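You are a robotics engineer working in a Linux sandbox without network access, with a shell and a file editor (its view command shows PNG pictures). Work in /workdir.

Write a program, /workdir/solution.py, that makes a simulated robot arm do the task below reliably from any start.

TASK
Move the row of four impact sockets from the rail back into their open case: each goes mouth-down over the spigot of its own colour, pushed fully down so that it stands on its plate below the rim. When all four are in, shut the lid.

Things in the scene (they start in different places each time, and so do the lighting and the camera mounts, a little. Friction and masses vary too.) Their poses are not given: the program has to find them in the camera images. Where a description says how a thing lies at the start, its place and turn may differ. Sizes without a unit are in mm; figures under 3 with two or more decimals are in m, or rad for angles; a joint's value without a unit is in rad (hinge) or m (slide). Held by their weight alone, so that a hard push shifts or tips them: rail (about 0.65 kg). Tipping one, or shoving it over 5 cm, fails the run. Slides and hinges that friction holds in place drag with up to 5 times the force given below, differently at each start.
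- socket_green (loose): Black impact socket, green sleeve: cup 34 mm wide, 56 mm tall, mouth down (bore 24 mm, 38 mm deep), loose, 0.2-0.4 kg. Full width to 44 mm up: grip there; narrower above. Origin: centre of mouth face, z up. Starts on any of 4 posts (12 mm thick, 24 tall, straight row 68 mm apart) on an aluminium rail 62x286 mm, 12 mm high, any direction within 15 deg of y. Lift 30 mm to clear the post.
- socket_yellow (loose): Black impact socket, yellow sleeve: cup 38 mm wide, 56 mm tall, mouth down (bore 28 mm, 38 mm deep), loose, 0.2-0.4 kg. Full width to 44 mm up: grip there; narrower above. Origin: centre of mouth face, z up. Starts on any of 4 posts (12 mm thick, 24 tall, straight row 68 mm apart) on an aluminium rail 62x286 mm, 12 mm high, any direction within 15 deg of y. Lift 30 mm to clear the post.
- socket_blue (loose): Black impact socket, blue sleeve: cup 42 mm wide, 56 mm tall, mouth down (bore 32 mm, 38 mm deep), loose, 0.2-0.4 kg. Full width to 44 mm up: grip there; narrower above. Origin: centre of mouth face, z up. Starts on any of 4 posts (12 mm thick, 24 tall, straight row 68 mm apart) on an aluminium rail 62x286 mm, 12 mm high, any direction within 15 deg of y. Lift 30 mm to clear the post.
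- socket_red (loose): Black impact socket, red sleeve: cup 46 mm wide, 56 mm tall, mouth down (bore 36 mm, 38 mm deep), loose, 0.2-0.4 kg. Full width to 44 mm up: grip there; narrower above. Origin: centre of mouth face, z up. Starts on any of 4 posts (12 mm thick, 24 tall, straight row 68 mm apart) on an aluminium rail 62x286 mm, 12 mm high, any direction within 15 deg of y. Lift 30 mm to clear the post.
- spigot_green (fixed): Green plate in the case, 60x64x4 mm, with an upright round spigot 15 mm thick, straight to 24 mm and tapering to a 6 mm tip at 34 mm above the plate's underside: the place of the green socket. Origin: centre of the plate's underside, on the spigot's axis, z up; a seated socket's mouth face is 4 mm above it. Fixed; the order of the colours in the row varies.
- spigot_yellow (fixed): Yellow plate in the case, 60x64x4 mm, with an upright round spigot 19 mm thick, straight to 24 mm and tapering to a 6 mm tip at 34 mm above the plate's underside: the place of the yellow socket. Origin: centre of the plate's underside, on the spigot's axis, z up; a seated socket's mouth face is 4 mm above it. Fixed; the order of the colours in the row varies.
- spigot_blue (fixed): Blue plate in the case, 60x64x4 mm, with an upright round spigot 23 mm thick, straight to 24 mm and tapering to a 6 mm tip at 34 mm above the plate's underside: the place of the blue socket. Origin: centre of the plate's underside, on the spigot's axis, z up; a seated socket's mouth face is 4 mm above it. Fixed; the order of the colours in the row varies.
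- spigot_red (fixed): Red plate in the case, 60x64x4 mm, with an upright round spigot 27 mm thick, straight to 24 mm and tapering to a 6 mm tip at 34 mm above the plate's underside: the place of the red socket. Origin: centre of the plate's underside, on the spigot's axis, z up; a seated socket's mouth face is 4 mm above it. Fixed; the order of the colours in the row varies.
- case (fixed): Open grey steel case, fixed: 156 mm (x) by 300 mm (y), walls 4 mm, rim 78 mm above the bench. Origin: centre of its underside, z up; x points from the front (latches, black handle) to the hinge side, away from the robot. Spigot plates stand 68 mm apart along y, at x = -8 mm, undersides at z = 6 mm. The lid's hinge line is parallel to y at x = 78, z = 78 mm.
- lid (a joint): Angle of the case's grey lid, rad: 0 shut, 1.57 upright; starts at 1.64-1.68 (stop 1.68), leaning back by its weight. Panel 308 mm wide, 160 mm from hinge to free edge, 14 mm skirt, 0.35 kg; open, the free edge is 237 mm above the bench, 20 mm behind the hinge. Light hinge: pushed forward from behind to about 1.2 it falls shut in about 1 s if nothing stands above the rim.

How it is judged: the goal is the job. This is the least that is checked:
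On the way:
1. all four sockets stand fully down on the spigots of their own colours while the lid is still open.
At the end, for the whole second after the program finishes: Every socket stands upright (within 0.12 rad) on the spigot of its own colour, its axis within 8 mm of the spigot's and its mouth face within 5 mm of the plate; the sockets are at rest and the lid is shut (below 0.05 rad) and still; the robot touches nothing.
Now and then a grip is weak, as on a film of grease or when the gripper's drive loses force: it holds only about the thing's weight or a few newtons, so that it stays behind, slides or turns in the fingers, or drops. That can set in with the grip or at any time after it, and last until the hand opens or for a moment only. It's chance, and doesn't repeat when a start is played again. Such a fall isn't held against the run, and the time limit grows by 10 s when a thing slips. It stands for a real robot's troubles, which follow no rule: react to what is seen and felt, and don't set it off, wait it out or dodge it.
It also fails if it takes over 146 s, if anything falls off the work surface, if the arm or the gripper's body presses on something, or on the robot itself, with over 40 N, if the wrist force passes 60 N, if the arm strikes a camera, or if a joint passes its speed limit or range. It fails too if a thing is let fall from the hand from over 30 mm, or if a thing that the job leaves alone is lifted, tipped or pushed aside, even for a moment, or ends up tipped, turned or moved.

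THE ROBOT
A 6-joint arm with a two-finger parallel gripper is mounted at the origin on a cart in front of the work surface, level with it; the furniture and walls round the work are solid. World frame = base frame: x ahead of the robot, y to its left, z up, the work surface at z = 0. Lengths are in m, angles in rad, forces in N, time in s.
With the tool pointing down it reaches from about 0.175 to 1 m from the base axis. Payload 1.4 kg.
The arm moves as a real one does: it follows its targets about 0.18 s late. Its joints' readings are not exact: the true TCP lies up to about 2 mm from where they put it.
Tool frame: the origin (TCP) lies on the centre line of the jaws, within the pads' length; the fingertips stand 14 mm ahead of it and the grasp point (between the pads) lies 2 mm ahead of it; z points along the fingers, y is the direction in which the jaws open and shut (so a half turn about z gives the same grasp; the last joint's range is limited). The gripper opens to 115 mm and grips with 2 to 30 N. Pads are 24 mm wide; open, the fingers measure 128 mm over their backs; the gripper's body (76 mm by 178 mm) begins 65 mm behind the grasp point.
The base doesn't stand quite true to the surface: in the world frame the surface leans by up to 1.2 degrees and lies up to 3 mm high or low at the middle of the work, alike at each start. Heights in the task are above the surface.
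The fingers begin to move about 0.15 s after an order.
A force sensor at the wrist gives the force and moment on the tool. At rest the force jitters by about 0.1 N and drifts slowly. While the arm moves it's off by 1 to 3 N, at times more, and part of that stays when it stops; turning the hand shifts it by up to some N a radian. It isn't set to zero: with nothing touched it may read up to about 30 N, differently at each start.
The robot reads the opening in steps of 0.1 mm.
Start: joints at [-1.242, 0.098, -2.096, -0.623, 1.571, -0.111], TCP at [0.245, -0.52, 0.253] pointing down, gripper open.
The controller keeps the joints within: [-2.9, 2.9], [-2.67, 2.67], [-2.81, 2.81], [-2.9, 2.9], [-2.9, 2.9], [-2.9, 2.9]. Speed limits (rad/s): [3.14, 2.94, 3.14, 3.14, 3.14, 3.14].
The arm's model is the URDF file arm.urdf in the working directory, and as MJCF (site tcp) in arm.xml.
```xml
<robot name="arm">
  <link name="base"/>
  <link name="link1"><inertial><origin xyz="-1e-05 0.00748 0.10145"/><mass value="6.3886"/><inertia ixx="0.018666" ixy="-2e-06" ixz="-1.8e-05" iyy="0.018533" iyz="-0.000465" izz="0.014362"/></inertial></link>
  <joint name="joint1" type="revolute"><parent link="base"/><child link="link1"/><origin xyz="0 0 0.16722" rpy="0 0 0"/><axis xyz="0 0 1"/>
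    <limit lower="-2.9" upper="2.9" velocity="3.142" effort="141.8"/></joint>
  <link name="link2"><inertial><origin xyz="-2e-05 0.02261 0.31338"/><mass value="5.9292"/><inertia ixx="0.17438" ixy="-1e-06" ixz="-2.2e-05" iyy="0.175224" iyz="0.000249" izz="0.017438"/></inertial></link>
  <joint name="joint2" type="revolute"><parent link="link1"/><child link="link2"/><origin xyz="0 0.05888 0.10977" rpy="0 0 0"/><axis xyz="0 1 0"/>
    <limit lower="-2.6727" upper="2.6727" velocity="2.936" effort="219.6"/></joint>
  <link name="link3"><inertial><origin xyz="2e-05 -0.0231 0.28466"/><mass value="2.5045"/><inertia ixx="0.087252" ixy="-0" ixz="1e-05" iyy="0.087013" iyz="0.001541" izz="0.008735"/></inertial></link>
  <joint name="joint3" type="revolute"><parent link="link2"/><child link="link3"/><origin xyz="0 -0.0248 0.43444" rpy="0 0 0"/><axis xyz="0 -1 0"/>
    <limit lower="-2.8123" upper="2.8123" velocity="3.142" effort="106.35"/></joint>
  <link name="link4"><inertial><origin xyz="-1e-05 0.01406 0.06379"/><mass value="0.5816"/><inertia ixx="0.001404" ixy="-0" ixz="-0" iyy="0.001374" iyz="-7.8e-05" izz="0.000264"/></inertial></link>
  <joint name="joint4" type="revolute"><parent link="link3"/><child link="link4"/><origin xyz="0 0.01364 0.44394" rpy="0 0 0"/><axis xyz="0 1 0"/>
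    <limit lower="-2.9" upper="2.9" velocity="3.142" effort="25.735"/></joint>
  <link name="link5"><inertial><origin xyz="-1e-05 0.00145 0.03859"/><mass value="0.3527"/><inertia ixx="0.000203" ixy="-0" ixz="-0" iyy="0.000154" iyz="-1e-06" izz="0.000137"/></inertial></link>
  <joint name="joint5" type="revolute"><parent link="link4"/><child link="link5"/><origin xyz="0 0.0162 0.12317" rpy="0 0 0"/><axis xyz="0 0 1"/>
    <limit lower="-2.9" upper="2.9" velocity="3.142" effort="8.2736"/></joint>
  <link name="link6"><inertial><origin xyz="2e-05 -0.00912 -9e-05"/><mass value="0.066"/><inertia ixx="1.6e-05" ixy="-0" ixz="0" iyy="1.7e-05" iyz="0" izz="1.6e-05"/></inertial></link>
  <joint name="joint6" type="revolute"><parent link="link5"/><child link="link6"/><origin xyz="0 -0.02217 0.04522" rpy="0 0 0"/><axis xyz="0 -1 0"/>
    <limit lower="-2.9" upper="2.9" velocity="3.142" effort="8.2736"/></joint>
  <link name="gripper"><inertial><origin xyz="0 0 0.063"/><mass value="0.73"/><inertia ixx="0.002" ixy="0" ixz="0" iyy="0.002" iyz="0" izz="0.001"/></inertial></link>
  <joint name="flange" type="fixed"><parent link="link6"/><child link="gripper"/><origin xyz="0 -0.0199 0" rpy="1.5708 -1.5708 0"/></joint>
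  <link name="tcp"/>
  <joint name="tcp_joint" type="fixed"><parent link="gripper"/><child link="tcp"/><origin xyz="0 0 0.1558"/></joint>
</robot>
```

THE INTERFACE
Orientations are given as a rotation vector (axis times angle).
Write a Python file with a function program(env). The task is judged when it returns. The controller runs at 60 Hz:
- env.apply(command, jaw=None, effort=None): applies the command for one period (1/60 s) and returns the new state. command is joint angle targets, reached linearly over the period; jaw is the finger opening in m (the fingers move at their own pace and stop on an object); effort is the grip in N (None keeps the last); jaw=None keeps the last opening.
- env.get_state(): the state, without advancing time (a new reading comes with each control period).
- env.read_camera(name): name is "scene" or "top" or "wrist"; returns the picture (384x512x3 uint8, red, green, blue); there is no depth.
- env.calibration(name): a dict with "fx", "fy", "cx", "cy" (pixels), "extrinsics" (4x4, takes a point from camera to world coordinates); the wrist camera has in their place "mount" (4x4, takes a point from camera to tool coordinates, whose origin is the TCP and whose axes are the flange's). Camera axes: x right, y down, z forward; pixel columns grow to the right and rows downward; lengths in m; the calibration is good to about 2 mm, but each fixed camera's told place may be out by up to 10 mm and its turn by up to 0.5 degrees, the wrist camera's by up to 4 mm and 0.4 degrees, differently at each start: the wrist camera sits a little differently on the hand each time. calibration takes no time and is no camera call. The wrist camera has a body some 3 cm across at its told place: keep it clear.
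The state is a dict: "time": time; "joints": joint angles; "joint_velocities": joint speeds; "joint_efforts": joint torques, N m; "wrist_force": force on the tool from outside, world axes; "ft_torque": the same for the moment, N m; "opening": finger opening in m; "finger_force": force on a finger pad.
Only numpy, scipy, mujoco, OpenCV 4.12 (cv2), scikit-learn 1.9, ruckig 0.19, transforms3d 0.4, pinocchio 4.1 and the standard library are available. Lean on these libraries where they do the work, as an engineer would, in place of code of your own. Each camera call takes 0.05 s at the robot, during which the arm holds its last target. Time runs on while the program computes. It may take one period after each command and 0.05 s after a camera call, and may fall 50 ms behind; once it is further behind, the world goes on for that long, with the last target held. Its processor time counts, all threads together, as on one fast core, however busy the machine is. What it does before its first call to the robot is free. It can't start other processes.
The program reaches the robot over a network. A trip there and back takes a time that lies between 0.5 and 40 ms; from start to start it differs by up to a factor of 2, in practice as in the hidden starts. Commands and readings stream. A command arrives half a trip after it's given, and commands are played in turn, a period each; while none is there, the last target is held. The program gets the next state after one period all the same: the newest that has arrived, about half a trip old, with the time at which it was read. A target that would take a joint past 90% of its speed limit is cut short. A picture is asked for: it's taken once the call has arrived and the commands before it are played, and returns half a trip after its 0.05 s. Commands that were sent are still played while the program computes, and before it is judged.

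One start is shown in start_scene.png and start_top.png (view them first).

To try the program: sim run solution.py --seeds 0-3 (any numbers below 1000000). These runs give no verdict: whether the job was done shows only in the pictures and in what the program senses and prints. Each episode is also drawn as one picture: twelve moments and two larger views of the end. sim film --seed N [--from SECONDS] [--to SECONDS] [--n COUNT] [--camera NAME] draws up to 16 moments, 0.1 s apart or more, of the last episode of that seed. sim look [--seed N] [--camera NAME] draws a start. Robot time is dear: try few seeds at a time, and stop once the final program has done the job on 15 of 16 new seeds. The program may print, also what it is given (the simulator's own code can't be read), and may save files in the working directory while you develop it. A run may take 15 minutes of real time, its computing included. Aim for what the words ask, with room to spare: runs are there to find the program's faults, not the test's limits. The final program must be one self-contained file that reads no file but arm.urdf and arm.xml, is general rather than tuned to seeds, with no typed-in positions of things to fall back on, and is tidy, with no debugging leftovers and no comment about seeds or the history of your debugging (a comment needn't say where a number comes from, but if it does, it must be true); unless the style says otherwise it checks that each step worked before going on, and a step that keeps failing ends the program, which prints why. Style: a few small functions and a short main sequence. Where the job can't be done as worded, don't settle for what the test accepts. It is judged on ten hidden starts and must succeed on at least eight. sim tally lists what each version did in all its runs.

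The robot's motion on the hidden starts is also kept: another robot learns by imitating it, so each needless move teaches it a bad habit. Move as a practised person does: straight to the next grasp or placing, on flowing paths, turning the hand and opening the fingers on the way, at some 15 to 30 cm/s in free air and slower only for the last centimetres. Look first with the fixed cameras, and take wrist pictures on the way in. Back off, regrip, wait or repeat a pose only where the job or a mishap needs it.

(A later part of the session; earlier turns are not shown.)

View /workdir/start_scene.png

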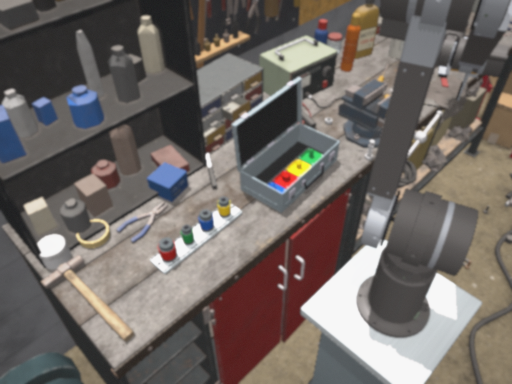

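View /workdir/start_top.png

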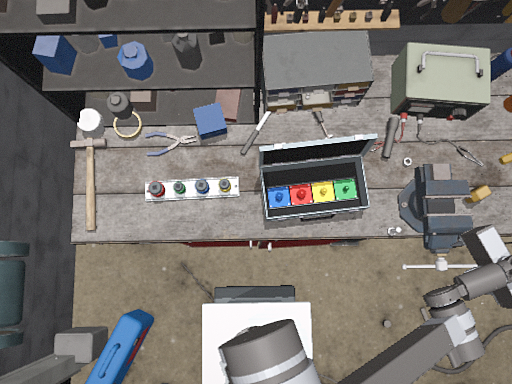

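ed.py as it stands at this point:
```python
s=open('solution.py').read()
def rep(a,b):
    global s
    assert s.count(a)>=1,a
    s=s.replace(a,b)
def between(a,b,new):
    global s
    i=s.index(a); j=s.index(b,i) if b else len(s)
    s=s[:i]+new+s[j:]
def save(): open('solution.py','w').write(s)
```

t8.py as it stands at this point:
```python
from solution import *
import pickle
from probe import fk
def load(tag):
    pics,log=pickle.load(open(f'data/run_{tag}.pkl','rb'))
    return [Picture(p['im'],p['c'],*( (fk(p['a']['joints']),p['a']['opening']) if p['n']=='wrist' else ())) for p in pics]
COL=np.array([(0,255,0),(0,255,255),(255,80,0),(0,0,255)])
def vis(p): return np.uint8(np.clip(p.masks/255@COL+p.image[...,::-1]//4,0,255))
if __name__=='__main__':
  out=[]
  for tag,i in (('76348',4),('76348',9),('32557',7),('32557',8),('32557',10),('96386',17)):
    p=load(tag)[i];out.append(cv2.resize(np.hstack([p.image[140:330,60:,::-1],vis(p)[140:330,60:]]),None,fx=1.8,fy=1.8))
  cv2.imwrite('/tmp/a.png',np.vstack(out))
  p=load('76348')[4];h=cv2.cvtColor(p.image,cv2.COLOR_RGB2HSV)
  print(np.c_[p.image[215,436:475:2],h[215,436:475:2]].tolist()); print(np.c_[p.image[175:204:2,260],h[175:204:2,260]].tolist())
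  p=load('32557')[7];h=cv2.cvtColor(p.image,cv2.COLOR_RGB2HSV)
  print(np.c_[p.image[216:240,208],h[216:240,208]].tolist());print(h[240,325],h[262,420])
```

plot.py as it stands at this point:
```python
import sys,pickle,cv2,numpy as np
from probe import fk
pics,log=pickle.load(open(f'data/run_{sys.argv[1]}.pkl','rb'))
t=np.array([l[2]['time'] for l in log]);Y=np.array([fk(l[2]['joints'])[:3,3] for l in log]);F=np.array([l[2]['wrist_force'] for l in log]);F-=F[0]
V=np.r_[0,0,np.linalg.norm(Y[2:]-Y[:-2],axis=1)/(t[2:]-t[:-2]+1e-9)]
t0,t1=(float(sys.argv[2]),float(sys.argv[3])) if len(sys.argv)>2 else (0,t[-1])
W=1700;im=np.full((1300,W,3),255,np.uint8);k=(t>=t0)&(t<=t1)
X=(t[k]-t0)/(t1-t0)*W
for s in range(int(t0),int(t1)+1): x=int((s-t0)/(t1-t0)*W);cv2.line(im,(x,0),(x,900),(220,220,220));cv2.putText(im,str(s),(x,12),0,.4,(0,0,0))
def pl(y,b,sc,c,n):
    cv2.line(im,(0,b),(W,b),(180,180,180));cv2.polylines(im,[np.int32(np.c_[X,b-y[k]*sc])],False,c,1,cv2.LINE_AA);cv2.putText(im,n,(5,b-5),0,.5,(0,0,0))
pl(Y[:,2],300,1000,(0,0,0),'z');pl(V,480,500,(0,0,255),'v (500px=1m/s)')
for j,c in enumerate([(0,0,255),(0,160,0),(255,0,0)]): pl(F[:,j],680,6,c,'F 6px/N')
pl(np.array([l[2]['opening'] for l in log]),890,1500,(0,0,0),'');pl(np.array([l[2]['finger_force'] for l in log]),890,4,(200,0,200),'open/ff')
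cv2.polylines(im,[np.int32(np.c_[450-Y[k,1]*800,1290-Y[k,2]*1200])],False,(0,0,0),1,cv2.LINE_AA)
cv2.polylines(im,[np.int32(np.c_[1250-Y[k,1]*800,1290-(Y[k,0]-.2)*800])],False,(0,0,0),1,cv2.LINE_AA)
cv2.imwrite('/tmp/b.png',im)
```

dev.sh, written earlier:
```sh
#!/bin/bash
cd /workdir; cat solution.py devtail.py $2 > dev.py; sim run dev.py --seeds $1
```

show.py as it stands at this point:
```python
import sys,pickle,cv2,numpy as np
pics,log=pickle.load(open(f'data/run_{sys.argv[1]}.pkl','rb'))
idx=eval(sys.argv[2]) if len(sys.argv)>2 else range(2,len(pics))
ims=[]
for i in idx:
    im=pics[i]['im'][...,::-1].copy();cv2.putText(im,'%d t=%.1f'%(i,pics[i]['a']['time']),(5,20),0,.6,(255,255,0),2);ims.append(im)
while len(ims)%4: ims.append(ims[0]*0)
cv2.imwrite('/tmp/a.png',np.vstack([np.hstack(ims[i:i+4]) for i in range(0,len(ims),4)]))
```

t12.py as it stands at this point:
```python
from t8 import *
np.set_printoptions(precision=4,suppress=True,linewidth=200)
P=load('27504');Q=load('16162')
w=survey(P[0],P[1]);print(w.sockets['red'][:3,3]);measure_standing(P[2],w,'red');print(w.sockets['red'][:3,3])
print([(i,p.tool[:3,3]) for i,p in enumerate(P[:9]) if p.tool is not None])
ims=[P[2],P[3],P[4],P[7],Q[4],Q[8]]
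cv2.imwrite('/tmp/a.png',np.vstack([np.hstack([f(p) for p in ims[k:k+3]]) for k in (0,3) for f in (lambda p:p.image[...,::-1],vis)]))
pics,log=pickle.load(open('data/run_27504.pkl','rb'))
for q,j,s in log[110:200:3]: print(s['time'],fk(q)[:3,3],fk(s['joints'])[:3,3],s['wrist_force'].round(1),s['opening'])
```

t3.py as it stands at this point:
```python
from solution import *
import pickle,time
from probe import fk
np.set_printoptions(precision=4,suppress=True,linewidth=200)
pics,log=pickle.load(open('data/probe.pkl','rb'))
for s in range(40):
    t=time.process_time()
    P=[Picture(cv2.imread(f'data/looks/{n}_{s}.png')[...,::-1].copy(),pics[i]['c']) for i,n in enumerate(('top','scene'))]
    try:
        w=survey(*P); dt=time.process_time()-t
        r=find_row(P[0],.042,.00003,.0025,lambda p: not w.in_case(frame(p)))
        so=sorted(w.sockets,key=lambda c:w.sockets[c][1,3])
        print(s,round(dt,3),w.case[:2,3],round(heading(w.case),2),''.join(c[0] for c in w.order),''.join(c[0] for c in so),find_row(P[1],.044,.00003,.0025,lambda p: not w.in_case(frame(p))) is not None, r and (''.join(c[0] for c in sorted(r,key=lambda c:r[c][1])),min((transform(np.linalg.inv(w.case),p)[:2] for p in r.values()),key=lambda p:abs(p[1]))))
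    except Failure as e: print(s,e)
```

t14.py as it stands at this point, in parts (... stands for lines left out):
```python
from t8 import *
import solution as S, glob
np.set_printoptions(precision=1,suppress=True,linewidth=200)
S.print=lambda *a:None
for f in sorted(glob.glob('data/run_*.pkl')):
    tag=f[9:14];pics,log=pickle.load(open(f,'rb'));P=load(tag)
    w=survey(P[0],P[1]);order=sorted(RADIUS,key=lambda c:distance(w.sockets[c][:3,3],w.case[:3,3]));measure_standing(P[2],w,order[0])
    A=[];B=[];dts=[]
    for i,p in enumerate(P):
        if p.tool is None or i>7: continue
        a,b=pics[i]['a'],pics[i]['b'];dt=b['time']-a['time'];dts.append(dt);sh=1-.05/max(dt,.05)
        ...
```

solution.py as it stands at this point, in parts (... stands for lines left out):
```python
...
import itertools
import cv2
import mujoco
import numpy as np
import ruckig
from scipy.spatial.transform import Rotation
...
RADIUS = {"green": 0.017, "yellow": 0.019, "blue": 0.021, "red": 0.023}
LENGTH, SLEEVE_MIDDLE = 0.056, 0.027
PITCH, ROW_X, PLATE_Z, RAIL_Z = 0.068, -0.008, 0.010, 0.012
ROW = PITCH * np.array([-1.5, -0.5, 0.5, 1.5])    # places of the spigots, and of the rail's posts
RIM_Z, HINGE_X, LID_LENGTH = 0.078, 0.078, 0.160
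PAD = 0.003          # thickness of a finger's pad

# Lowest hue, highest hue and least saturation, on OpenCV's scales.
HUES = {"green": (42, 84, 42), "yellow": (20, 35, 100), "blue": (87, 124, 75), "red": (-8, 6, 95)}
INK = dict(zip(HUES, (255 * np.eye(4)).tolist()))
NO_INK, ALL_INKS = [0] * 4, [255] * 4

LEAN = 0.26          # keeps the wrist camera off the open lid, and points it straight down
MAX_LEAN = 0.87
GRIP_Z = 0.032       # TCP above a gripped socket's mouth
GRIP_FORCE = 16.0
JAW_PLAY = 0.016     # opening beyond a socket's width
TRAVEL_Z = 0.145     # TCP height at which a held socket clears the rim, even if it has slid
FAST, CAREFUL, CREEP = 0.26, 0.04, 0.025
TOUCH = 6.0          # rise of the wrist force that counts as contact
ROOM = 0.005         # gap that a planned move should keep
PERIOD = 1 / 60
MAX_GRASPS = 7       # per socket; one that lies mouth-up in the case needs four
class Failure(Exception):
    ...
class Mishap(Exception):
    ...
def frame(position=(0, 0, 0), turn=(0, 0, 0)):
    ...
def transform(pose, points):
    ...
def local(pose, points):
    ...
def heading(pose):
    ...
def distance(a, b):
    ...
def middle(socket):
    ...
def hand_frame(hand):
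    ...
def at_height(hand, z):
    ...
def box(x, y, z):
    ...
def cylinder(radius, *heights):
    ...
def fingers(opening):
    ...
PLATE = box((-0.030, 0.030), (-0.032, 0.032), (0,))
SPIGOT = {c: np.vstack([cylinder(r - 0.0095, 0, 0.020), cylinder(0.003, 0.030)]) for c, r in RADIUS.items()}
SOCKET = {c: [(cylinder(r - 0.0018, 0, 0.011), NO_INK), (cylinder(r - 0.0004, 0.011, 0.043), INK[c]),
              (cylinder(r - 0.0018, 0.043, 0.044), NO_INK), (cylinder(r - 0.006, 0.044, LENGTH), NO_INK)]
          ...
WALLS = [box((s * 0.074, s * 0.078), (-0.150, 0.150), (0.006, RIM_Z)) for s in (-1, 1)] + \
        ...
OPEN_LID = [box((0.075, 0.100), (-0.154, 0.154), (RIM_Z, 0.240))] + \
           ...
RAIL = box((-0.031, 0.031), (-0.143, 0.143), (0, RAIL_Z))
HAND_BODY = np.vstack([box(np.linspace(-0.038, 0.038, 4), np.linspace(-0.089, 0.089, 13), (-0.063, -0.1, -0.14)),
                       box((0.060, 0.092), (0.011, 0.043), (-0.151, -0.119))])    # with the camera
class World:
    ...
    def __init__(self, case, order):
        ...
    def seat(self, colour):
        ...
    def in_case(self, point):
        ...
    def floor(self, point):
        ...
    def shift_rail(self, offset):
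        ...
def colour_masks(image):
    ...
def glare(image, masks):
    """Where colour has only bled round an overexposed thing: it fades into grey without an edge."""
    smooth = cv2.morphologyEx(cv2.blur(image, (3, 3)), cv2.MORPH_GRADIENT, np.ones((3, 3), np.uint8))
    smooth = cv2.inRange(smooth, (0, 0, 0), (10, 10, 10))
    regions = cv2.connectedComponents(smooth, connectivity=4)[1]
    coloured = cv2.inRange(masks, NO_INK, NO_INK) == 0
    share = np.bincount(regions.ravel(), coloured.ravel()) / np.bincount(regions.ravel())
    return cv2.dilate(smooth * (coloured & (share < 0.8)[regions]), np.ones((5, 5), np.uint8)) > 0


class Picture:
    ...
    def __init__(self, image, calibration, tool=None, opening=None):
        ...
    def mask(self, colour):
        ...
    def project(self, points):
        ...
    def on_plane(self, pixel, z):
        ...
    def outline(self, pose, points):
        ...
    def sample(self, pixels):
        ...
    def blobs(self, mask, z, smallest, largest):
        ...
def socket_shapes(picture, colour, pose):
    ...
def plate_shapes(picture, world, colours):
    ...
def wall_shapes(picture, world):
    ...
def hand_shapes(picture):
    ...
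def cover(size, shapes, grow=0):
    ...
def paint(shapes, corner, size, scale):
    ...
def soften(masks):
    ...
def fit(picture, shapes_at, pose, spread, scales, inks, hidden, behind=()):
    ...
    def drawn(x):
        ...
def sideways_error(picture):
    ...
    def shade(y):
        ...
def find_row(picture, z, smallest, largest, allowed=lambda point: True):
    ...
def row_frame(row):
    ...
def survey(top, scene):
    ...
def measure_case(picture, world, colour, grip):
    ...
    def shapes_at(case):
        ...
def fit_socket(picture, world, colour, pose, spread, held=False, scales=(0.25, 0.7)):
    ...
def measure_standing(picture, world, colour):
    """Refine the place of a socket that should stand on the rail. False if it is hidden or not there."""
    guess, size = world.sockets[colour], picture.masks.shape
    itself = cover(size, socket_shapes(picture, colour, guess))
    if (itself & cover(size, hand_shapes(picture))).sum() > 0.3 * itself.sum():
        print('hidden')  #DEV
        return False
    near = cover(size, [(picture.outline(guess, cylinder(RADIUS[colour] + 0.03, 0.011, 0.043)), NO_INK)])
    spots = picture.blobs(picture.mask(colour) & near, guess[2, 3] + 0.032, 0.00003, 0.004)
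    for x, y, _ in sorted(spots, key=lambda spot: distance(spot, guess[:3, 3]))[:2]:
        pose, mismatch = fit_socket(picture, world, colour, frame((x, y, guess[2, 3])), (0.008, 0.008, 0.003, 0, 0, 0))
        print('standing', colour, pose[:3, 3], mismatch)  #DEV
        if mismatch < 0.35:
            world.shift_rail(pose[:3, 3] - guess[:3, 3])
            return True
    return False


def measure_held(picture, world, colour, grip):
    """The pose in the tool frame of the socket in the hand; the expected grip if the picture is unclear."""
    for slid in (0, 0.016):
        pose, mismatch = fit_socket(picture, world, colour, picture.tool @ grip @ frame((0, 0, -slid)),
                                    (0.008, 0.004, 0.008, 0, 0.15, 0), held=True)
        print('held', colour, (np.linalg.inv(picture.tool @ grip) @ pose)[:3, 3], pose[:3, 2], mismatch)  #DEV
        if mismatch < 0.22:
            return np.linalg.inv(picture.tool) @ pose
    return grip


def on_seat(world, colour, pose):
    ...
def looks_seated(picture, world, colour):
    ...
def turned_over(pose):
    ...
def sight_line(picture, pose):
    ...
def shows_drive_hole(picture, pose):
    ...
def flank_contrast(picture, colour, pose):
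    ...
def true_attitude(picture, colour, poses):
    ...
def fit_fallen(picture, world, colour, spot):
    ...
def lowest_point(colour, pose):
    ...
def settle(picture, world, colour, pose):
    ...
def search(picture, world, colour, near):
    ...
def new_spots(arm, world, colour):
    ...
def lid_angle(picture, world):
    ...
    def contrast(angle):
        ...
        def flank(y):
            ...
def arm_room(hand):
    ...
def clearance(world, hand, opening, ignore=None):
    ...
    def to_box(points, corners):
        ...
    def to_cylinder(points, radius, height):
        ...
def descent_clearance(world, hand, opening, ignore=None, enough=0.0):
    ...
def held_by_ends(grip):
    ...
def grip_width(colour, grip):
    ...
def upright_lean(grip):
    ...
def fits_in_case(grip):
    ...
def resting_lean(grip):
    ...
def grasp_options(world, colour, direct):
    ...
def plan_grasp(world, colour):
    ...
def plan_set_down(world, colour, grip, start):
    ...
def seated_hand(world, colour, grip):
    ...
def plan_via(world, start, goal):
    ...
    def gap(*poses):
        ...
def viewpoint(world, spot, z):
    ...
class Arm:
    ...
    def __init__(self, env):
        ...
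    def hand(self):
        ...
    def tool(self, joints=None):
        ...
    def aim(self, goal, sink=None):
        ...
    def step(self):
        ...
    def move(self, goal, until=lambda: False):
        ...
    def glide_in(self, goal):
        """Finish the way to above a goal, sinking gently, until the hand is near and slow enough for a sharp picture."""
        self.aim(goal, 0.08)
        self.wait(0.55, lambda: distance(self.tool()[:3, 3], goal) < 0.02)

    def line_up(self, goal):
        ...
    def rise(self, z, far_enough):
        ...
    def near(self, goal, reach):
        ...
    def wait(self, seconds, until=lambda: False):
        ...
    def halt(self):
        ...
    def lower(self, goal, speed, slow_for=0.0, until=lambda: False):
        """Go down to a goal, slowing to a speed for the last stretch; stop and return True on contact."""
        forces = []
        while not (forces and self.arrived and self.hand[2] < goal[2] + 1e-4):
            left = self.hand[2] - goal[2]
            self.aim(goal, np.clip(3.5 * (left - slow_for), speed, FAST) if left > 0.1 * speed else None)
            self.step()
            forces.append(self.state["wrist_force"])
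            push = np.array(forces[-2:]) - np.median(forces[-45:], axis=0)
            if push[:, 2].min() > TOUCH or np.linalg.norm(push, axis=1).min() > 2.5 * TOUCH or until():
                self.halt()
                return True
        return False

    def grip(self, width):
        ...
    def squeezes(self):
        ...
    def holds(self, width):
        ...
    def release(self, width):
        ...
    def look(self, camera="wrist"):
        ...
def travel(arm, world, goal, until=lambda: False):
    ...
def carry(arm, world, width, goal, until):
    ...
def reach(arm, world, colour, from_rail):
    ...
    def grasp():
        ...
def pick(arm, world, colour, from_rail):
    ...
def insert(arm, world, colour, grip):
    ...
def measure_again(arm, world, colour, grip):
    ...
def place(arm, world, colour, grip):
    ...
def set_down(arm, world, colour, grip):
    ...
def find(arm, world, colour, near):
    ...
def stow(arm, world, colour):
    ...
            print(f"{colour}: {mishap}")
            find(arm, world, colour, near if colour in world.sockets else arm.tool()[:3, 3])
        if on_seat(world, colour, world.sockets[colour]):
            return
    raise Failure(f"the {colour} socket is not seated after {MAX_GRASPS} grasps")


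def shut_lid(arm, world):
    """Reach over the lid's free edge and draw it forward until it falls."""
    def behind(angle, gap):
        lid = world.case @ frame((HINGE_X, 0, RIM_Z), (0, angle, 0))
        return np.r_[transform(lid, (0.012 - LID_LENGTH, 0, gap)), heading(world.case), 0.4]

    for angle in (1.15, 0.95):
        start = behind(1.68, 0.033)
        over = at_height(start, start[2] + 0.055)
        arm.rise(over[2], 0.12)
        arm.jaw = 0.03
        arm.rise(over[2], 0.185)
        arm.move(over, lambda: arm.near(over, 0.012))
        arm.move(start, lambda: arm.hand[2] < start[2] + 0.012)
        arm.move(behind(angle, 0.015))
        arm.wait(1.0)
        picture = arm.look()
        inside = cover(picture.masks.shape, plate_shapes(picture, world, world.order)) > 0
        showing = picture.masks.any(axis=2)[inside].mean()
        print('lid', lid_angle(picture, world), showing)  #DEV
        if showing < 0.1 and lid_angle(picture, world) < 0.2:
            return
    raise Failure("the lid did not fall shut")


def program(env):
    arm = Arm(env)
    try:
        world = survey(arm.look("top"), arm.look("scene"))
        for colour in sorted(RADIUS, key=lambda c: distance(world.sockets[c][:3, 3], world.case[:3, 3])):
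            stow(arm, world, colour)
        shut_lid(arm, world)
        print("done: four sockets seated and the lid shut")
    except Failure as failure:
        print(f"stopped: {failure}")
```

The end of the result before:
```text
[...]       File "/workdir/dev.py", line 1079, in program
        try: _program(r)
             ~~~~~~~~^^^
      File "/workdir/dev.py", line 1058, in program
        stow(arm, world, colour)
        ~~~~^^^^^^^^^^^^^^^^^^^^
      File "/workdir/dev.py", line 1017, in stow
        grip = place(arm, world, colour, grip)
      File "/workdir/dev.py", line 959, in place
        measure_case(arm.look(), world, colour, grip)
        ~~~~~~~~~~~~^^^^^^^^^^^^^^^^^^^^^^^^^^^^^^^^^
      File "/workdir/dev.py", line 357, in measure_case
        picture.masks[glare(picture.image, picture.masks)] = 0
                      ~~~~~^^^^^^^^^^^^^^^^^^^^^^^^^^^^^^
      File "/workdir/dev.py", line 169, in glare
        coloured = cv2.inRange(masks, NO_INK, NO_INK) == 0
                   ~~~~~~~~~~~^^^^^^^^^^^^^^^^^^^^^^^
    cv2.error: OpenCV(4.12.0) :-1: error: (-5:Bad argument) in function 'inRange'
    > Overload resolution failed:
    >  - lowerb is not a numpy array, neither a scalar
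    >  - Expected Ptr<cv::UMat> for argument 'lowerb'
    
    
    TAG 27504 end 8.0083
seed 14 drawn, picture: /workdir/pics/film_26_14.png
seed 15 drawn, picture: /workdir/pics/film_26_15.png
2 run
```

```bash
cd /workdir; python - <<'E'
from ed import *
rep("coloured = cv2.inRange(masks, NO_INK, NO_INK) == 0","coloured = cv2.inRange(masks, (0, 0, 0, 0), (0, 0, 0, 0)) == 0")
save()
E
python - <<'E'
from t8 import *
import time
P=load('27504');Q=load('16162')
for R,c in ((P,'red'),(Q,'green')):
    w=survey(R[0],R[1]);measure_standing(R[2],w,c);del w.sockets[c];t=time.process_time();measure_case(R[5],w,c,np.linalg.inv(hand_frame([0,0,GRIP_Z,0,LEAN])));print(time.process_time()-t)
ims=[P[3],Q[3]]
cv2.imwrite('/tmp/a.png',np.vstack([np.hstack([cv2.resize(f(p)[150:290,100:300],None,fx=3.5,fy=3.5) for p in ims]) for f in (lambda p:p.image[...,::-1],vis)]))
pics,log=pickle.load(open('data/run_27504.pkl','rb'))
for q,j,s in log[125:200:3]: print(s['time'],fk(q)[:3,3].round(4),fk(s['joints'])[:3,3].round(4))
E
```

View /tmp/a.png

```text
standing red [0.45427064 0.01135101 0.00854812] 0.10857492
case [0.46544927 0.2718705  0.007447  ] -0.10565600764120621 0.043051887
0.07042377700000002
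standing green [0.48842357 0.15985291 0.01108894] 0.058360063
case [ 0.45853061 -0.13602467 -0.00229478] 0.08357217492876035 0.021391518
0.072930049
2.2583 [ 0.421  -0.0334  0.1599] [ 0.4095 -0.065   0.1659]
2.3083 [ 0.4254 -0.0214  0.1581] [ 0.4124 -0.0544  0.1633]
2.3583 [ 0.4298 -0.0111  0.1564] [ 0.4152 -0.045   0.1613]
2.4083 [ 0.4342 -0.0028  0.1545] [ 0.4187 -0.0354  0.1601]
2.4583 [0.4386 0.0035 0.1516] [ 0.4226 -0.0255  0.1588]
2.5083 [0.443  0.0078 0.1477] [ 0.4269 -0.0161  0.1574]
2.5583 [0.4473 0.0102 0.1437] [ 0.4314 -0.0078  0.1557]
2.6083 [0.4508 0.0109 0.1397] [ 0.4359 -0.0009  0.1534]
2.7083 [0.453  0.0105 0.1356] [0.4442 0.0074 0.1464]
2.7583 [0.4537 0.0094 0.1308] [0.4468 0.0094 0.1423]
2.8083 [0.4537 0.0081 0.1242] [0.4489 0.0103 0.139 ]
2.8583 [0.4537 0.0068 0.1153] [0.4506 0.0104 0.1361]
2.9083 [0.4537 0.0057 0.1042] [0.452  0.0102 0.1325]
2.9583 [0.4537 0.0054 0.0917] [0.4531 0.0095 0.1274]
3.0083 [0.4537 0.0056 0.0787] [0.4539 0.0086 0.1203]
3.0583 [0.4537 0.0057 0.0665] [0.4543 0.0078 0.1109]
3.1083 [0.4537 0.0056 0.0562] [0.4544 0.0073 0.0995]
3.1583 [0.4537 0.0056 0.048 ] [0.4541 0.0071 0.0869]
3.2083 [0.4537 0.0055 0.0422] [0.4535 0.007  0.0741]
3.2583 [0.4537 0.0055 0.0385] [0.4527 0.007  0.0623]
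3.3083 [0.4537 0.0055 0.0368] [0.4519 0.007  0.0524]
3.3583 [0.4537 0.0054 0.0365] [0.4513 0.007  0.0449]
3.4083 [0.4537 0.0054 0.0365] [0.451  0.007  0.0398]
3.4583 [0.4537 0.0054 0.0365] [0.4509 0.007  0.037 ]
3.5083 [0.4537 0.0054 0.0365] [0.4514 0.0068 0.0362]
```

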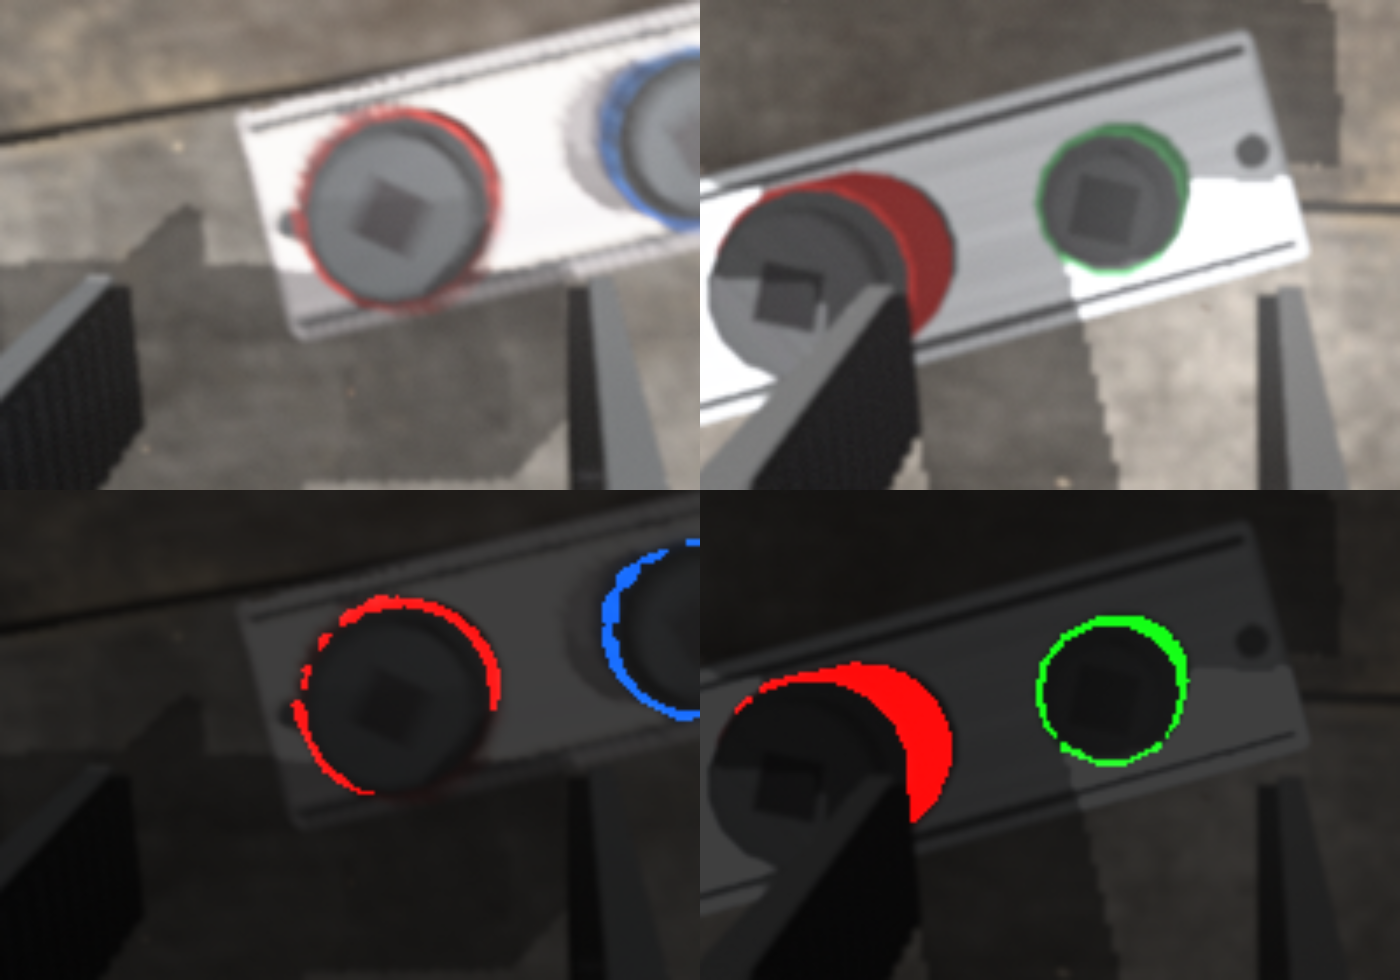

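```bash
cd /workdir; python - <<'E'
from ed import *
rep('"yellow": (20, 35, 100), "blue": (87, 124, 75), "red": (-8, 6, 95)','"yellow": (20, 35, 90), "blue": (87, 124, 60), "red": (-8, 5, 62)')
between("    spots = picture.blobs(picture.mask(colour) & near","def measure_held",'''    left, top, width, height = cv2.boundingRect(picture.mask(colour) & near)
    x, y, _ = picture.on_plane(np.array([left + width / 2, top + height / 2]), guess[2, 3] + 0.032)
    for start in (frame((x, y, guess[2, 3])), guess):
        pose, mismatch = fit_socket(picture, world, colour, start, (0.008, 0.008, 0.002, 0, 0, 0))
        print('standing', colour, pose[:3, 3], mismatch)  #DEV
        if mismatch < 0.45:
            world.shift_rail(pose[:3, 3] - guess[:3, 3])
            return True
    return False


''')
rep("goal) < 0.02)","goal) < 0.013)")
save()
E
cat > t15.py <<'E'
from t8 import *
import solution as S,glob
pics,_=pickle.load(open('data/probe.pkl','rb'))
bad=[]
for s in range(40):
    P=[Picture(cv2.imread(f'data/looks/{n}_{s}.png')[...,::-1].copy(),pics[i]['c']) for i,n in enumerate(('top','scene'))]
    w=survey(*P);f=lambda p:not w.in_case(p)
    a=find_row(P[0],.042,.00003,.0025,f);b=find_row(P[1],.024,.00003,.0025,f)
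    if not(a and b) or row_frame(a)[1]!=row_frame(b)[1] or abs(heading(row_frame(a)[0])-heading(row_frame(b)[0]))>.1: bad.append((s,a is None,b is None))
print(bad)
for tag,c in (('27504','red'),('16162','green')):
    R=load(tag);w=survey(R[0],R[1]);measure_standing(R[2],w,c);measure_standing(R[3],w,c)
E
python t15.py; python t10.py 2>&1| grep -E "fallen|==|Err" ; python t13.py | cut -c1-140 | tail -17
```

```text
[(1, False, False), (4, False, False), (8, False, False), (10, False, False), (15, False, False), (17, False, False), (19, False, False), (20, False, False), (26, False, False), (30, False, False), (31, False, False), (34, False, False)]
standing red [0.45435403 0.01084012 0.01178598] 0.094931625
standing red [0.45346765 0.00616585 0.00899642] 0.2620346
standing green [0.48840573 0.15972915 0.01139641] 0.059920985
standing green [0.48880701 0.16089976 0.01034778] 0.1277814
== 84570
fallen blue [ 0.521 -0.218  0.025] [-0.218  0.034 -0.975] 0.13668981 26
fallen red [0.417 0.03  0.03 ] [-0.025 -1.    -0.005] 0.028402753 13
fallen green [0.448 0.239 0.016] [ 0.185 -0.983 -0.002] 0.04211108 13
== 01885
fallen green [0.515 0.078 0.037] [-0.037  0.999 -0.025] 0.028342659 26
fallen yellow [ 0.513 -0.039  0.025] [-0.869  0.495  0.017] 0.03585837 13
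fallen red [ 0.609 -0.398 -0.008] [ 0.375 -0.422 -0.826] 0.47790024 13
fallen red [ 0.64  -0.451  0.076] [ 0.433 -0.463 -0.773] 0.41933975 13
== 26885
fallen green [ 0.446 -0.033  0.055] [-0.696  0.06  -0.715] 0.18818106 26
fallen yellow [ 0.431 -0.032  0.078] [-0.528 -0.063  0.847] 0.02135257 26
fallen red [0.521 0.104 0.036] [-0.01   0.024 -1.   ] 0.20787929 13
== 77399
fallen red [0.453 0.186 0.083] [-0.993 -0.058 -0.102] 0.022369644 26
fallen blue [ 0.474 -0.055  0.025] [ 0.019 -0.998  0.051] 0.028896362 13
01518 heldy   2.6 pad   5.0   5.0 prior  -1.9 raw [473.  251.9   1.1] deglared [473.  251.9   1.1] touch z   2.8 off -65
01885 heldy   3.2 pad   6.5   6.0 prior  -0.7 raw [464.5 182.6   4.3] deglared [464.5 182.6   4.3] touch z   5.9 off -5
03159 heldy  -0.6 pad   2.3   2.3 prior  -2.0 raw [468.3 263.5   2.7] deglared [468.3 263.5   2.7] touch z  -0.5 off -202
Traceback (most recent call last):
  File "/workdir/t13.py", line 26, in <module>
    t0=pics[K[0]]['a']['time'];L=[x[2] for x in log if x[2]['time']>t0];k=next(i for i,x in enumerate(L) if x['finger_force']<1)
                                                                          ~~~~^^^^^^^^^^^^^^^^^^^^^^^^^^^^^^^^^^^^^^^^^^^^^^^^^^
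StopIteration
```

```bash
cd /workdir; sed -i 's/bad.append((s,a is None,b is None))/bad.append((s,row_frame(a)[1]==row_frame(b)[1],round(heading(row_frame(a)[0]),2),round(heading(row_frame(b)[0]),2),(row_frame(a)[0]-row_frame(b)[0])[:2,3].round(2)))/; s/^print(bad)/print(*bad,sep="\\n")/' t15.py; python t15.py | sed 's/np.float64//g'
python - <<'E'
from t8 import *
import glob
for f in sorted(glob.glob('data/run_*.pkl')):
    P=load(f[9:14]);w=survey(P[0],P[1]);g=lambda p:not w.in_case(p)
    a=find_row(P[0],.042,.00003,.0025,g);b=find_row(P[1],.024,.00003,.0025,g)
    print(f[9:14],a and round(heading(row_frame(a)[0]),3),b and round(heading(row_frame(b)[0]),3),a and b and (row_frame(a)[0]-row_frame(b)[0])[:2,3].round(3))
E
```

```text
(1, True, (-0.21), (-0.32), array([0.04, 0.06]))
(4, True, (-0.17), (-0.28), array([0.03, 0.04]))
(8, True, (-0.11), (-0.25), array([0.08, 0.01]))
(10, True, (0.37), (0.22), array([0.07, 0.05]))
(15, True, (0.09), (-0.03), array([0.05, 0.01]))
(17, True, (-0.03), (-0.14), array([0.07, 0.04]))
(19, True, (-0.03), (-0.13), array([0.02, 0.03]))
(20, True, (-0.19), (-0.31), array([0.04, 0.05]))
(26, True, (-0.03), (-0.19), array([0.04, 0.02]))
(30, True, (-0.3), (-0.4), array([0.05, 0.01]))
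(31, True, (-0.16), (-0.31), array([0.02, 0.06]))
(34, True, (-0.04), (-0.16), array([0.1 , 0.03]))
standing red [0.45435403 0.01084012 0.01178598] 0.094931625
standing red [0.45346765 0.00616585 0.00899642] 0.2620346
standing green [0.48840573 0.15972915 0.01139641] 0.059920985
standing green [0.48880701 0.16089976 0.01034778] 0.1277814
01518 0.095 0.089 [ 0.011 -0.012]
01885 0.252 0.206 [-0.017  0.002]
03159 0.344 0.304 [-0.008  0.01 ]
16162 0.304 0.298 [-0.01   0.001]
26885 -0.154 -0.157 [ 0.004 -0.006]
27504 0.086 0.044 [0.004 0.011]
28203 0.522 0.525 [-0.012 -0.015]
32557 -0.205 -0.216 [-0.015  0.009]
34944 0.066 0.04 [0.    0.009]
38496 -0.054 -0.081 [0.003 0.005]
76348 -0.224 -0.257 [-0.023  0.009]
77399 -0.139 -0.14 [-0.02   0.014]
78501 -0.054 -0.072 [-0.029  0.005]
84570 -0.266 -0.23 [-0.021 -0.003]
91512 -0.255 -0.241 [-0.014 -0.01 ]
96386 0.236 0.238 [0.009 0.002]
98492 -0.036 -0.037 [-0.01   0.006]
```

```bash
cd /workdir; ./dev.sh 14-15 | grep -vE "^    (via)" | sed 's/np.float64//g';  ./dev.sh 20-21 | grep -vE "^    (via)" | sed 's/np.float64//g'; python plot.py 27504
```

View /tmp/b.png

```text
seed 14: ran (34.23 s, 0.13 s of it while the program computed)
  peaks (forces smoothed over 0.04 s; joint_speed as a share of its limit): {'wrist_N': 22.17, 'joint_speed': 0.38}
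  printed:
    grasp [0.4887 0.1737 0.044  0.096  0.26  ] 0.005 True (0, (0.2599999999999998))
    camera 0.0027500000000000085
    standing green [0.4892 0.1647 0.0114] 0.05860896
    standing green [0.4885 0.163  0.0107] 0.15153278
    held green [ 0.0004 -0.0001  0.0016] [-0.0151 -0.0018  0.9999] 0.07306665
    case [ 0.4586 -0.1332 -0.0026] 0.09100400941768869 0.023785412
    touch True -0.0021 7.6667
    seated green [-0.001   0.0021 -0.0062] 0.15333872
    grasp [0.4682 0.2279 0.0427 0.091  0.26  ] 0.005 True (0, (0.2599999999999998))
    standing red [0.4686 0.2282 0.012 ] 0.12338809
    held red [ 0.0005 -0.0003  0.0027] [-0.0145 -0.0031  0.9999] 0.069470085
    touch True 0.0028 14.325
    seated red [ 0.002  -0.0005  0.0033] 0.01886975
    grasp [0.4483 0.293  0.044  0.091  0.26  ] 0.005 True (0, (0.2599999999999998))
    standing yellow [0.4485 0.2936 0.0118] 0.10404941
    held yellow [ 0.0006 -0.0003  0.0036] [-0.0146 -0.0044  0.9999] 0.07012947
    touch True 0.0016 21.0167
    seated yellow [ 0.0018 -0.0008  0.0012] 0.025589794
    grasp [0.4282 0.3585 0.0438 0.091  0.26  ] 0.005 True (0, (0.2599999999999998))
    standing blue [0.4287 0.3584 0.0126] 0.11286316
    held blue [ 0.0004 -0.0001  0.0029] [-0.0137 -0.0048  0.9999] 0.08091433
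    touch True 0.0002 28.7667
    seated blue [ 0.002  -0.0014  0.0013] 0.028728766
    lid 0.0 0.0
    done: four sockets seated and the lid shut
    TAG 16162 end 32.8583
seed 15: ran (35.34 s, 0.42 s of it while the program computed)
  peaks (forces smoothed over 0.04 s; joint_speed as a share of its limit): {'wrist_N': 23.75, 'joint_speed': 0.36}
  printed:
    grasp [ 0.4469  0.0113  0.044  -0.1162  0.26  ] 0.005 True (0, (0.2599999999999998))
    camera -0.0014999999999999953
    standing red [0.4539 0.0095 0.0116] 0.09352184
    standing red [0.453  0.0036 0.0099] 0.2654616
    held red [-0.0007  0.0002  0.0016] [ 0.0048 -0.0001  1.    ] 0.092530586
    case [0.4653 0.2709 0.0055] -0.1073581027120256 0.034021202
    touch True 0.0007 6.8
    seated red [0.002  0.0009 0.0028] 0.01937047
    grasp [ 0.4588 -0.0641  0.0419 -0.1074  0.26  ] 0.005 True (0, (0.2599999999999998))
    standing blue [ 0.4561 -0.0668  0.0079] 0.24416657
    held blue [0.0008 0.0004 0.0022] [-0.0048  0.002   1.    ] 0.11077555
    touch True -0.0025 12.8083
    seated blue [ 0.0005 -0.0006  0.002 ] 0.03401708
    grasp [ 0.4619 -0.1345  0.0399 -0.1074  0.26  ] 0.005 True (0, (0.2599999999999998))
    standing green [ 0.4605 -0.134   0.007 ] 0.30678517
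    held green [0.0008 0.0008 0.0002] [-0.0046  0.0032  1.    ] 0.14490774
    touch True -0.0023 19.05
    seated green [ 0.0008 -0.0008  0.0028] 0.048888206
    grasp [ 0.4663 -0.2017  0.039  -0.1074  0.26  ] 0.005 True (0, (0.2599999999999998))
    standing yellow [ 0.4655 -0.202   0.0063] 0.2303882
    yellow: the socket slipped out of the hand
    hole 0.7417355371900827
    fallen yellow [ 0.4614 -0.2002  0.0347] [ 0.0082 -0.0177  0.9998] 0.15887621 13
    grasp [ 0.4613 -0.2     0.0383 -0.1074  0.26  ] 0.005 True (0, (0.2600006409808233))
    held yellow [ 0.0003  0.0009 -0.0001] [-0.0061  0.0047  1.    ] 0.15369962
    touch True 0.0013 29.925
    seated yellow [0.0009 0.0002 0.0051] 0.0331565
    lid 0.05 0.0
    done: four sockets seated and the lid shut
    TAG 27504 end 33.9417
seed 14 drawn, picture: /workdir/pics/film_28_14.png
seed 15 drawn, picture: /workdir/pics/film_28_15.png
2 run
seed 20: ran (32.3 s, 0.29 s of it while the program computed)
  peaks (forces smoothed over 0.04 s; joint_speed as a share of its limit): {'wrist_N': 29.69, 'joint_speed': 0.42}
  printed:
    grasp [0.4144 0.0374 0.044  0.0054 0.26  ] 0.005 True (0, (0.2599999999999998))
    camera 0.002000000000000008
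    standing yellow [0.4195 0.0508 0.0118] 0.06266385
    standing yellow [0.4192 0.0504 0.0105] 0.11939921
    held yellow [ 0.0003 -0.0002  0.001 ] [-0.0015  0.0003  1.    ] 0.07668861
    case [ 0.4649 -0.1793 -0.0046] 0.008705123439603505 0.023970136
    touch True 0.0027 6.35
    seated yellow [0.0017 0.0003 0.002 ] 0.034869835
    grasp [0.4333 0.1169 0.0425 0.0087 0.26  ] 0.005 True (0, (0.2599999999999998))
    standing blue [0.4329 0.1174 0.0102] 0.10556204
    held blue [0.0009 0.     0.003 ] [-0.0071 -0.0009  1.    ] 0.07665323
    touch True 0.0001 12.975
    seated blue [ 0.0011 -0.0014  0.0021] 0.023262225
    grasp [0.447  0.1839 0.0422 0.0087 0.26  ] 0.005 True (0, (0.2599999999999998))
    standing red [0.4471 0.1832 0.0114] 0.12036638
    held red [ 0.0006 -0.0003  0.0037] [ 0.0024 -0.0016  1.    ] 0.07535462
    touch True 0.0046 19.7333
    seated red [ 0.0024 -0.0007  0.0054] 0.018325184
    grasp [0.4612 0.2497 0.0434 0.0087 0.26  ] 0.005 True (0, (0.2599999999999998))
    standing green [0.4609 0.2499 0.0113] 0.10099416
    held green [0.0011 0.     0.0032] [-0.0119 -0.0031  0.9999] 0.08503094
    touch True 0.0006 26.825
    seated green [ 0.0023 -0.0016  0.0019] 0.077524416
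    lid 0.0 0.0
    done: four sockets seated and the lid shut
    TAG 79117 end 30.9083
seed 21: ran (32.63 s)
  peaks (forces smoothed over 0.04 s; joint_speed as a share of its limit): {'wrist_N': 16.58, 'joint_speed': 0.4}
  printed:
    grasp [ 0.4313  0.0237  0.044  -0.1036  0.26  ] 0.005 True (0, (0.2599999999999998))
    camera 0.002000000000000008
    standing blue [0.4313 0.0163 0.0104] 0.07552537
    standing blue [0.4311 0.0161 0.0088] 0.17420307
    held blue [0.0009 0.0002 0.0008] [-0.0075  0.0009  1.    ] 0.094560705
    case [0.4633 0.2922 0.0035] -0.09838219430480788 0.0265688
    touch True 0.0001 6.8167
    seated blue [0.0012 0.0002 0.0019] 0.02249574
    grasp [ 0.434  -0.0519  0.0408 -0.0984  0.26  ] 0.005 True (0, (0.2599999999999998))
    standing red [ 0.4322 -0.0521  0.0077] 0.19265857
    held red [ 0.0007 -0.0001  0.0028] [-0.0051  0.0019  1.    ] 0.079604834
    touch True 0.003 13.3
    seated red [ 0.0016 -0.      0.0038] 0.012592578
    grasp [ 0.4351 -0.12    0.0397 -0.0984  0.26  ] 0.005 True (0, (0.2599999999999998))
    standing green [ 0.4334 -0.1201  0.0069] 0.19165899
    held green [0.0007 0.0002 0.0007] [-0.0052  0.0031  1.    ] 0.096667044
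    touch True -0.0021 20.2083
    seated green [ 0.0007 -0.0003  0.0009] 0.02707523
    grasp [ 0.4362 -0.1881  0.0389 -0.0984  0.26  ] 0.005 True (0, (0.2599999999999998))
    standing yellow [ 0.4345 -0.1886  0.0059] 0.16445485
    held yellow [ 0.0002 -0.0001  0.0013] [-0.0071  0.0035  1.    ] 0.078079835
    touch True 0.0024 27.3
    seated yellow [0.0011 0.0001 0.0011] 0.027560528
    lid 0.1 0.0
    done: four sockets seated and the lid shut
    TAG 32760 end 31.3333
seed 20 drawn, picture: /workdir/pics/film_30_20.png
seed 21 drawn, picture: /workdir/pics/film_30_21.png
2 run
```

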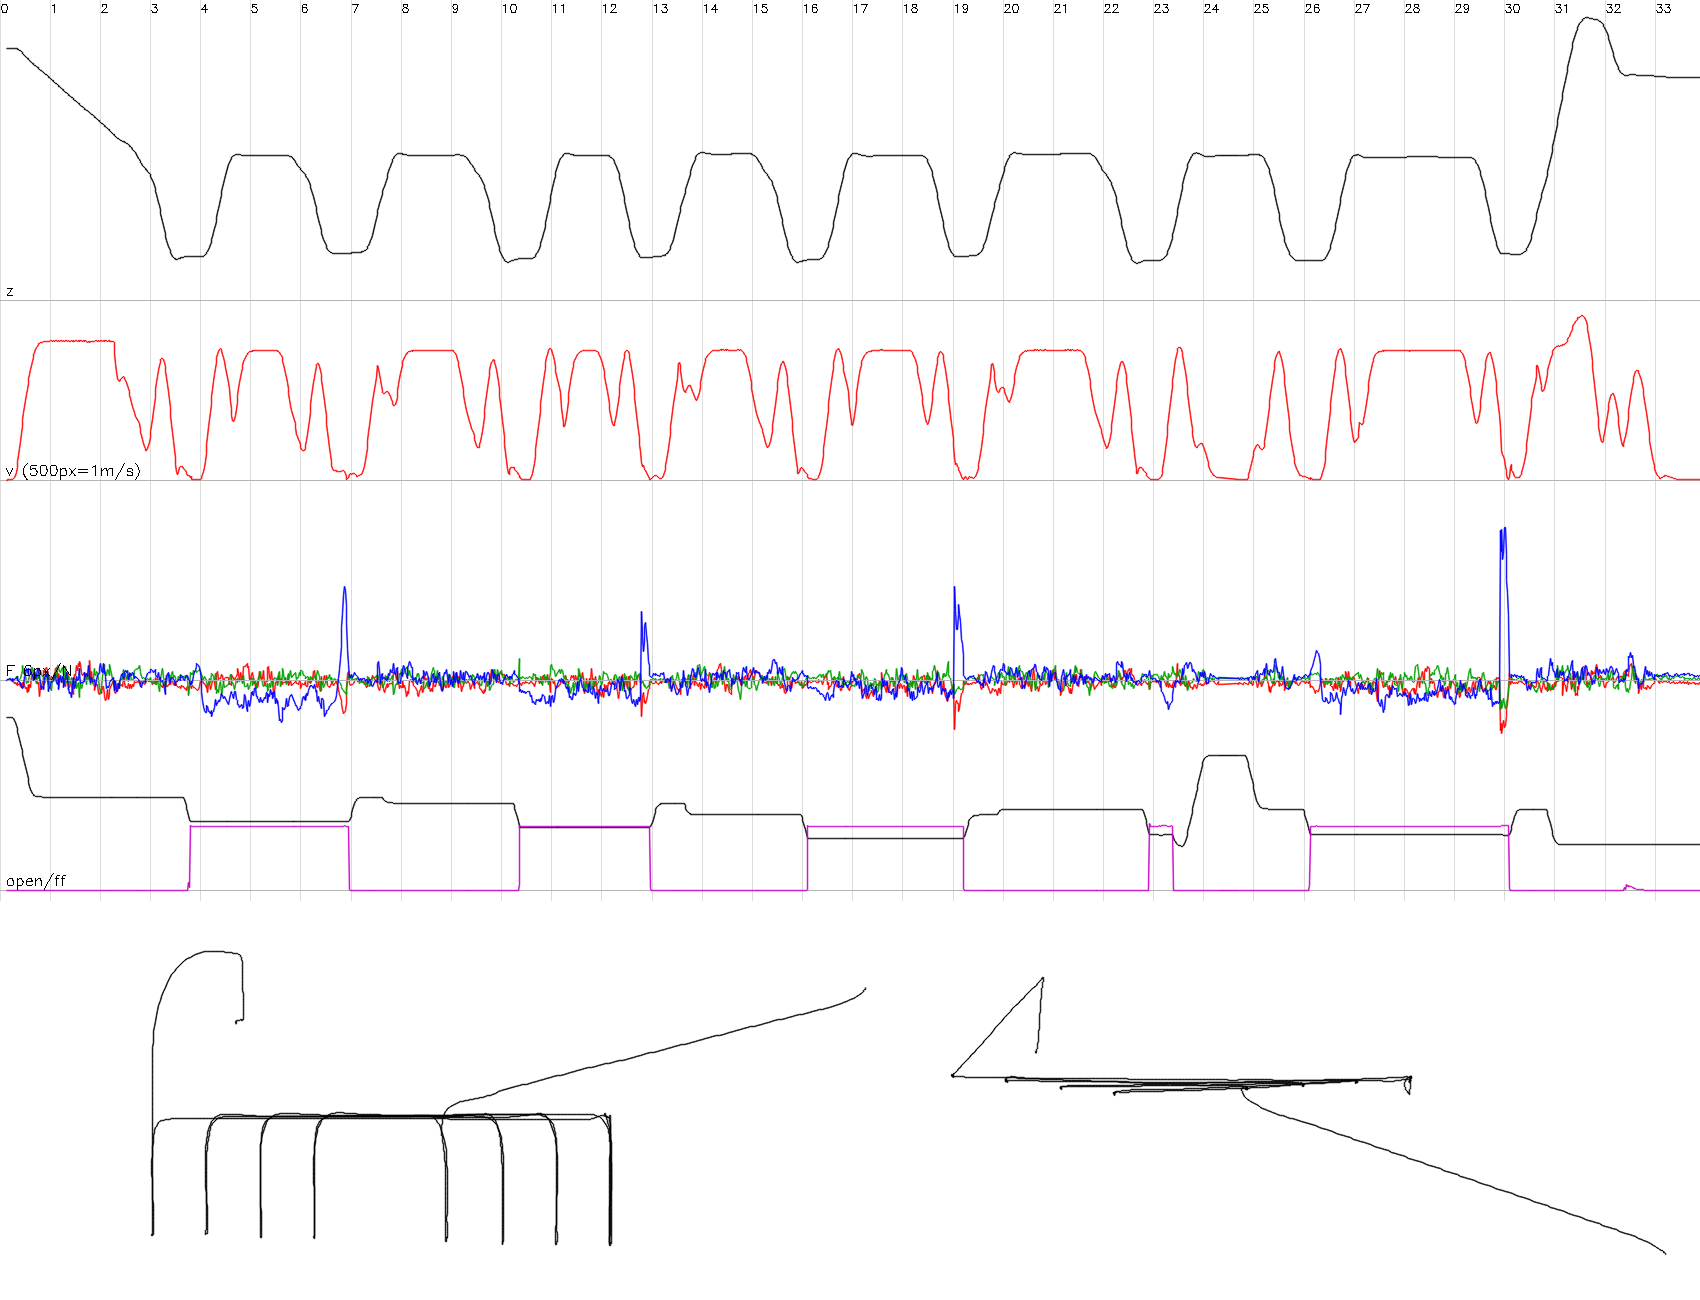

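```bash
cd /workdir; python - <<'E'
from ed import *
rep('''            self.aim(goal, np.clip(3.5 * (left - slow_for), speed, FAST) if left > 0.1 * speed else None)
''','''            ahead = left + 0.15 * self.plan.current_velocity[2]     # what is left by the time braking bites
            self.aim(goal, np.clip(6 * (ahead - slow_for), speed, FAST) if left > 0.1 * speed else None)
''')
between("def shut_lid","def program",'''def lid_falls_shut(arm, world):
    arm.wait(0.4)
    for _ in range(6):
        arm.wait(0.4)
        picture = arm.look()
        plates = cover(picture.masks.shape, plate_shapes(picture, world, world.order)) > 0
        print('lid', lid_angle(picture, world), picture.masks[plates].any(axis=1).mean())  #DEV
        if picture.masks[plates].any(axis=1).mean() < 0.1 and lid_angle(picture, world) < 0.16:
            arm.wait(0.5)
            return True
    return False


def shut_lid(arm, world):
    """Reach over the lid's free edge and draw it forward until it falls."""
    def behind(angle, gap):
        lid = world.case @ frame((HINGE_X, 0, RIM_Z), (0, angle, 0))
        return np.r_[transform(lid, (0.012 - LID_LENGTH, 0, gap)), heading(world.case), 0.4]

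    start = behind(1.68, 0.033)
    over = at_height(start, start[2] + 0.055)
    for angle in (1.15, 0.95):
        arm.rise(over[2], 0.12)
        arm.jaw = 0.03
        arm.rise(over[2], 0.185)
        arm.move(over, lambda: arm.near(over, 0.012))
        arm.move(start, lambda: arm.hand[2] < start[2] + 0.012)
        arm.move(behind(angle, 0.015))
        if lid_falls_shut(arm, world):
            return
    raise Failure("the lid did not fall shut")


''')
save()
E
cat > t7.py <<'E'
from solution import *
class E:
    def __init__(s): s.q=np.array([-1.242, 0.098, -2.096, -0.623, 1.571, -0.111])
    def get_state(s): return dict(joints=s.q,wrist_force=np.zeros(3))
    def apply(s,q,*a): s.q=q; L.append((a_.hand[2],a_.plan.current_velocity[2])); return s.get_state()
for d,v0,sp,sl in ((.115,0,.025,.015),(.075,-.08,.04,0),(.09,-.08,.025,.015),(.01,0,.04,0)):
    L=[];a_=Arm(E());a_.plan.current_velocity=[0,0,v0,0,0];g=at_height(a_.hand,a_.hand[2]-d);a_.lower(g,sp,sl);L=np.array(L);L[:,0]-=g[2]+sl;print(len(L)/60,np.round(L*1e3).astype(int)[::4].tolist())
E
python t7.py
python - <<'E'
from t8 import *
import solution as S
for tag,p,h in (('32760',(.4633,.2922,.0035),-.0984),('79117',(.4649,-.1793,-.0046),.0087),('27504',(.4653,.2709,.0045),-.1074),('16162',(.4586,-.1332,-.0036),.091),('78501',(.4711,.1858,.003),-.0334),('38496',(.4564,-.2195,-.006),-.058),('32557',(.4719,.2001,-.0026),-.1057)):
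    P=load(tag);print(tag,[round(float(lid_angle(P[-1],World(frame((p[0],p[1],p[2]+dz),(0,0,h)),[]))),2) for dz in (-.003,0,.003,.006,.009)])
E
```

```text
1.3333333333333333 [[100, -1], [99, -31], [95, -90], [87, -150], [75, -210], [59, -253], [42, -257], [26, -220], [13, -160], [5, -100], [0, -45], [-2, -25], [-4, -25], [-5, -25], [-7, -25], [-9, -25], [-10, -25], [-12, -25], [-14, -26], [-15, -6]]
0.6333333333333333 [[74, -81], [67, -111], [58, -170], [45, -210], [31, -210], [18, -170], [9, -110], [3, -57], [1, -24], [0, 0]]
1.25 [[74, -81], [67, -111], [58, -170], [45, -210], [31, -210], [18, -170], [9, -110], [3, -52], [1, -26], [-1, -25], [-2, -25], [-4, -25], [-6, -25], [-7, -25], [-9, -25], [-11, -25], [-12, -25], [-14, -26], [-15, -3]]
0.38333333333333336 [[10, -1], [9, -29], [7, -40], [4, -40], [1, -35], [0, -5]]
32760 [0.15, 0.15, 0.05, 0.0, 0.0]
79117 [0.15, 0.1, 0.05, 0.0, 0.0]
27504 [0.05, 0.0, 0.0, 0.0, 0.0]
16162 [0.1, 0.05, 0.0, 0.0, 0.0]
78501 [0.1, 0.1, 0.0, 0.0, 0.0]
38496 [0.1, 0.1, 0.0, 0.0, 0.0]
32557 [0.15, 0.1, 0.05, 0.0, 0.05]
```

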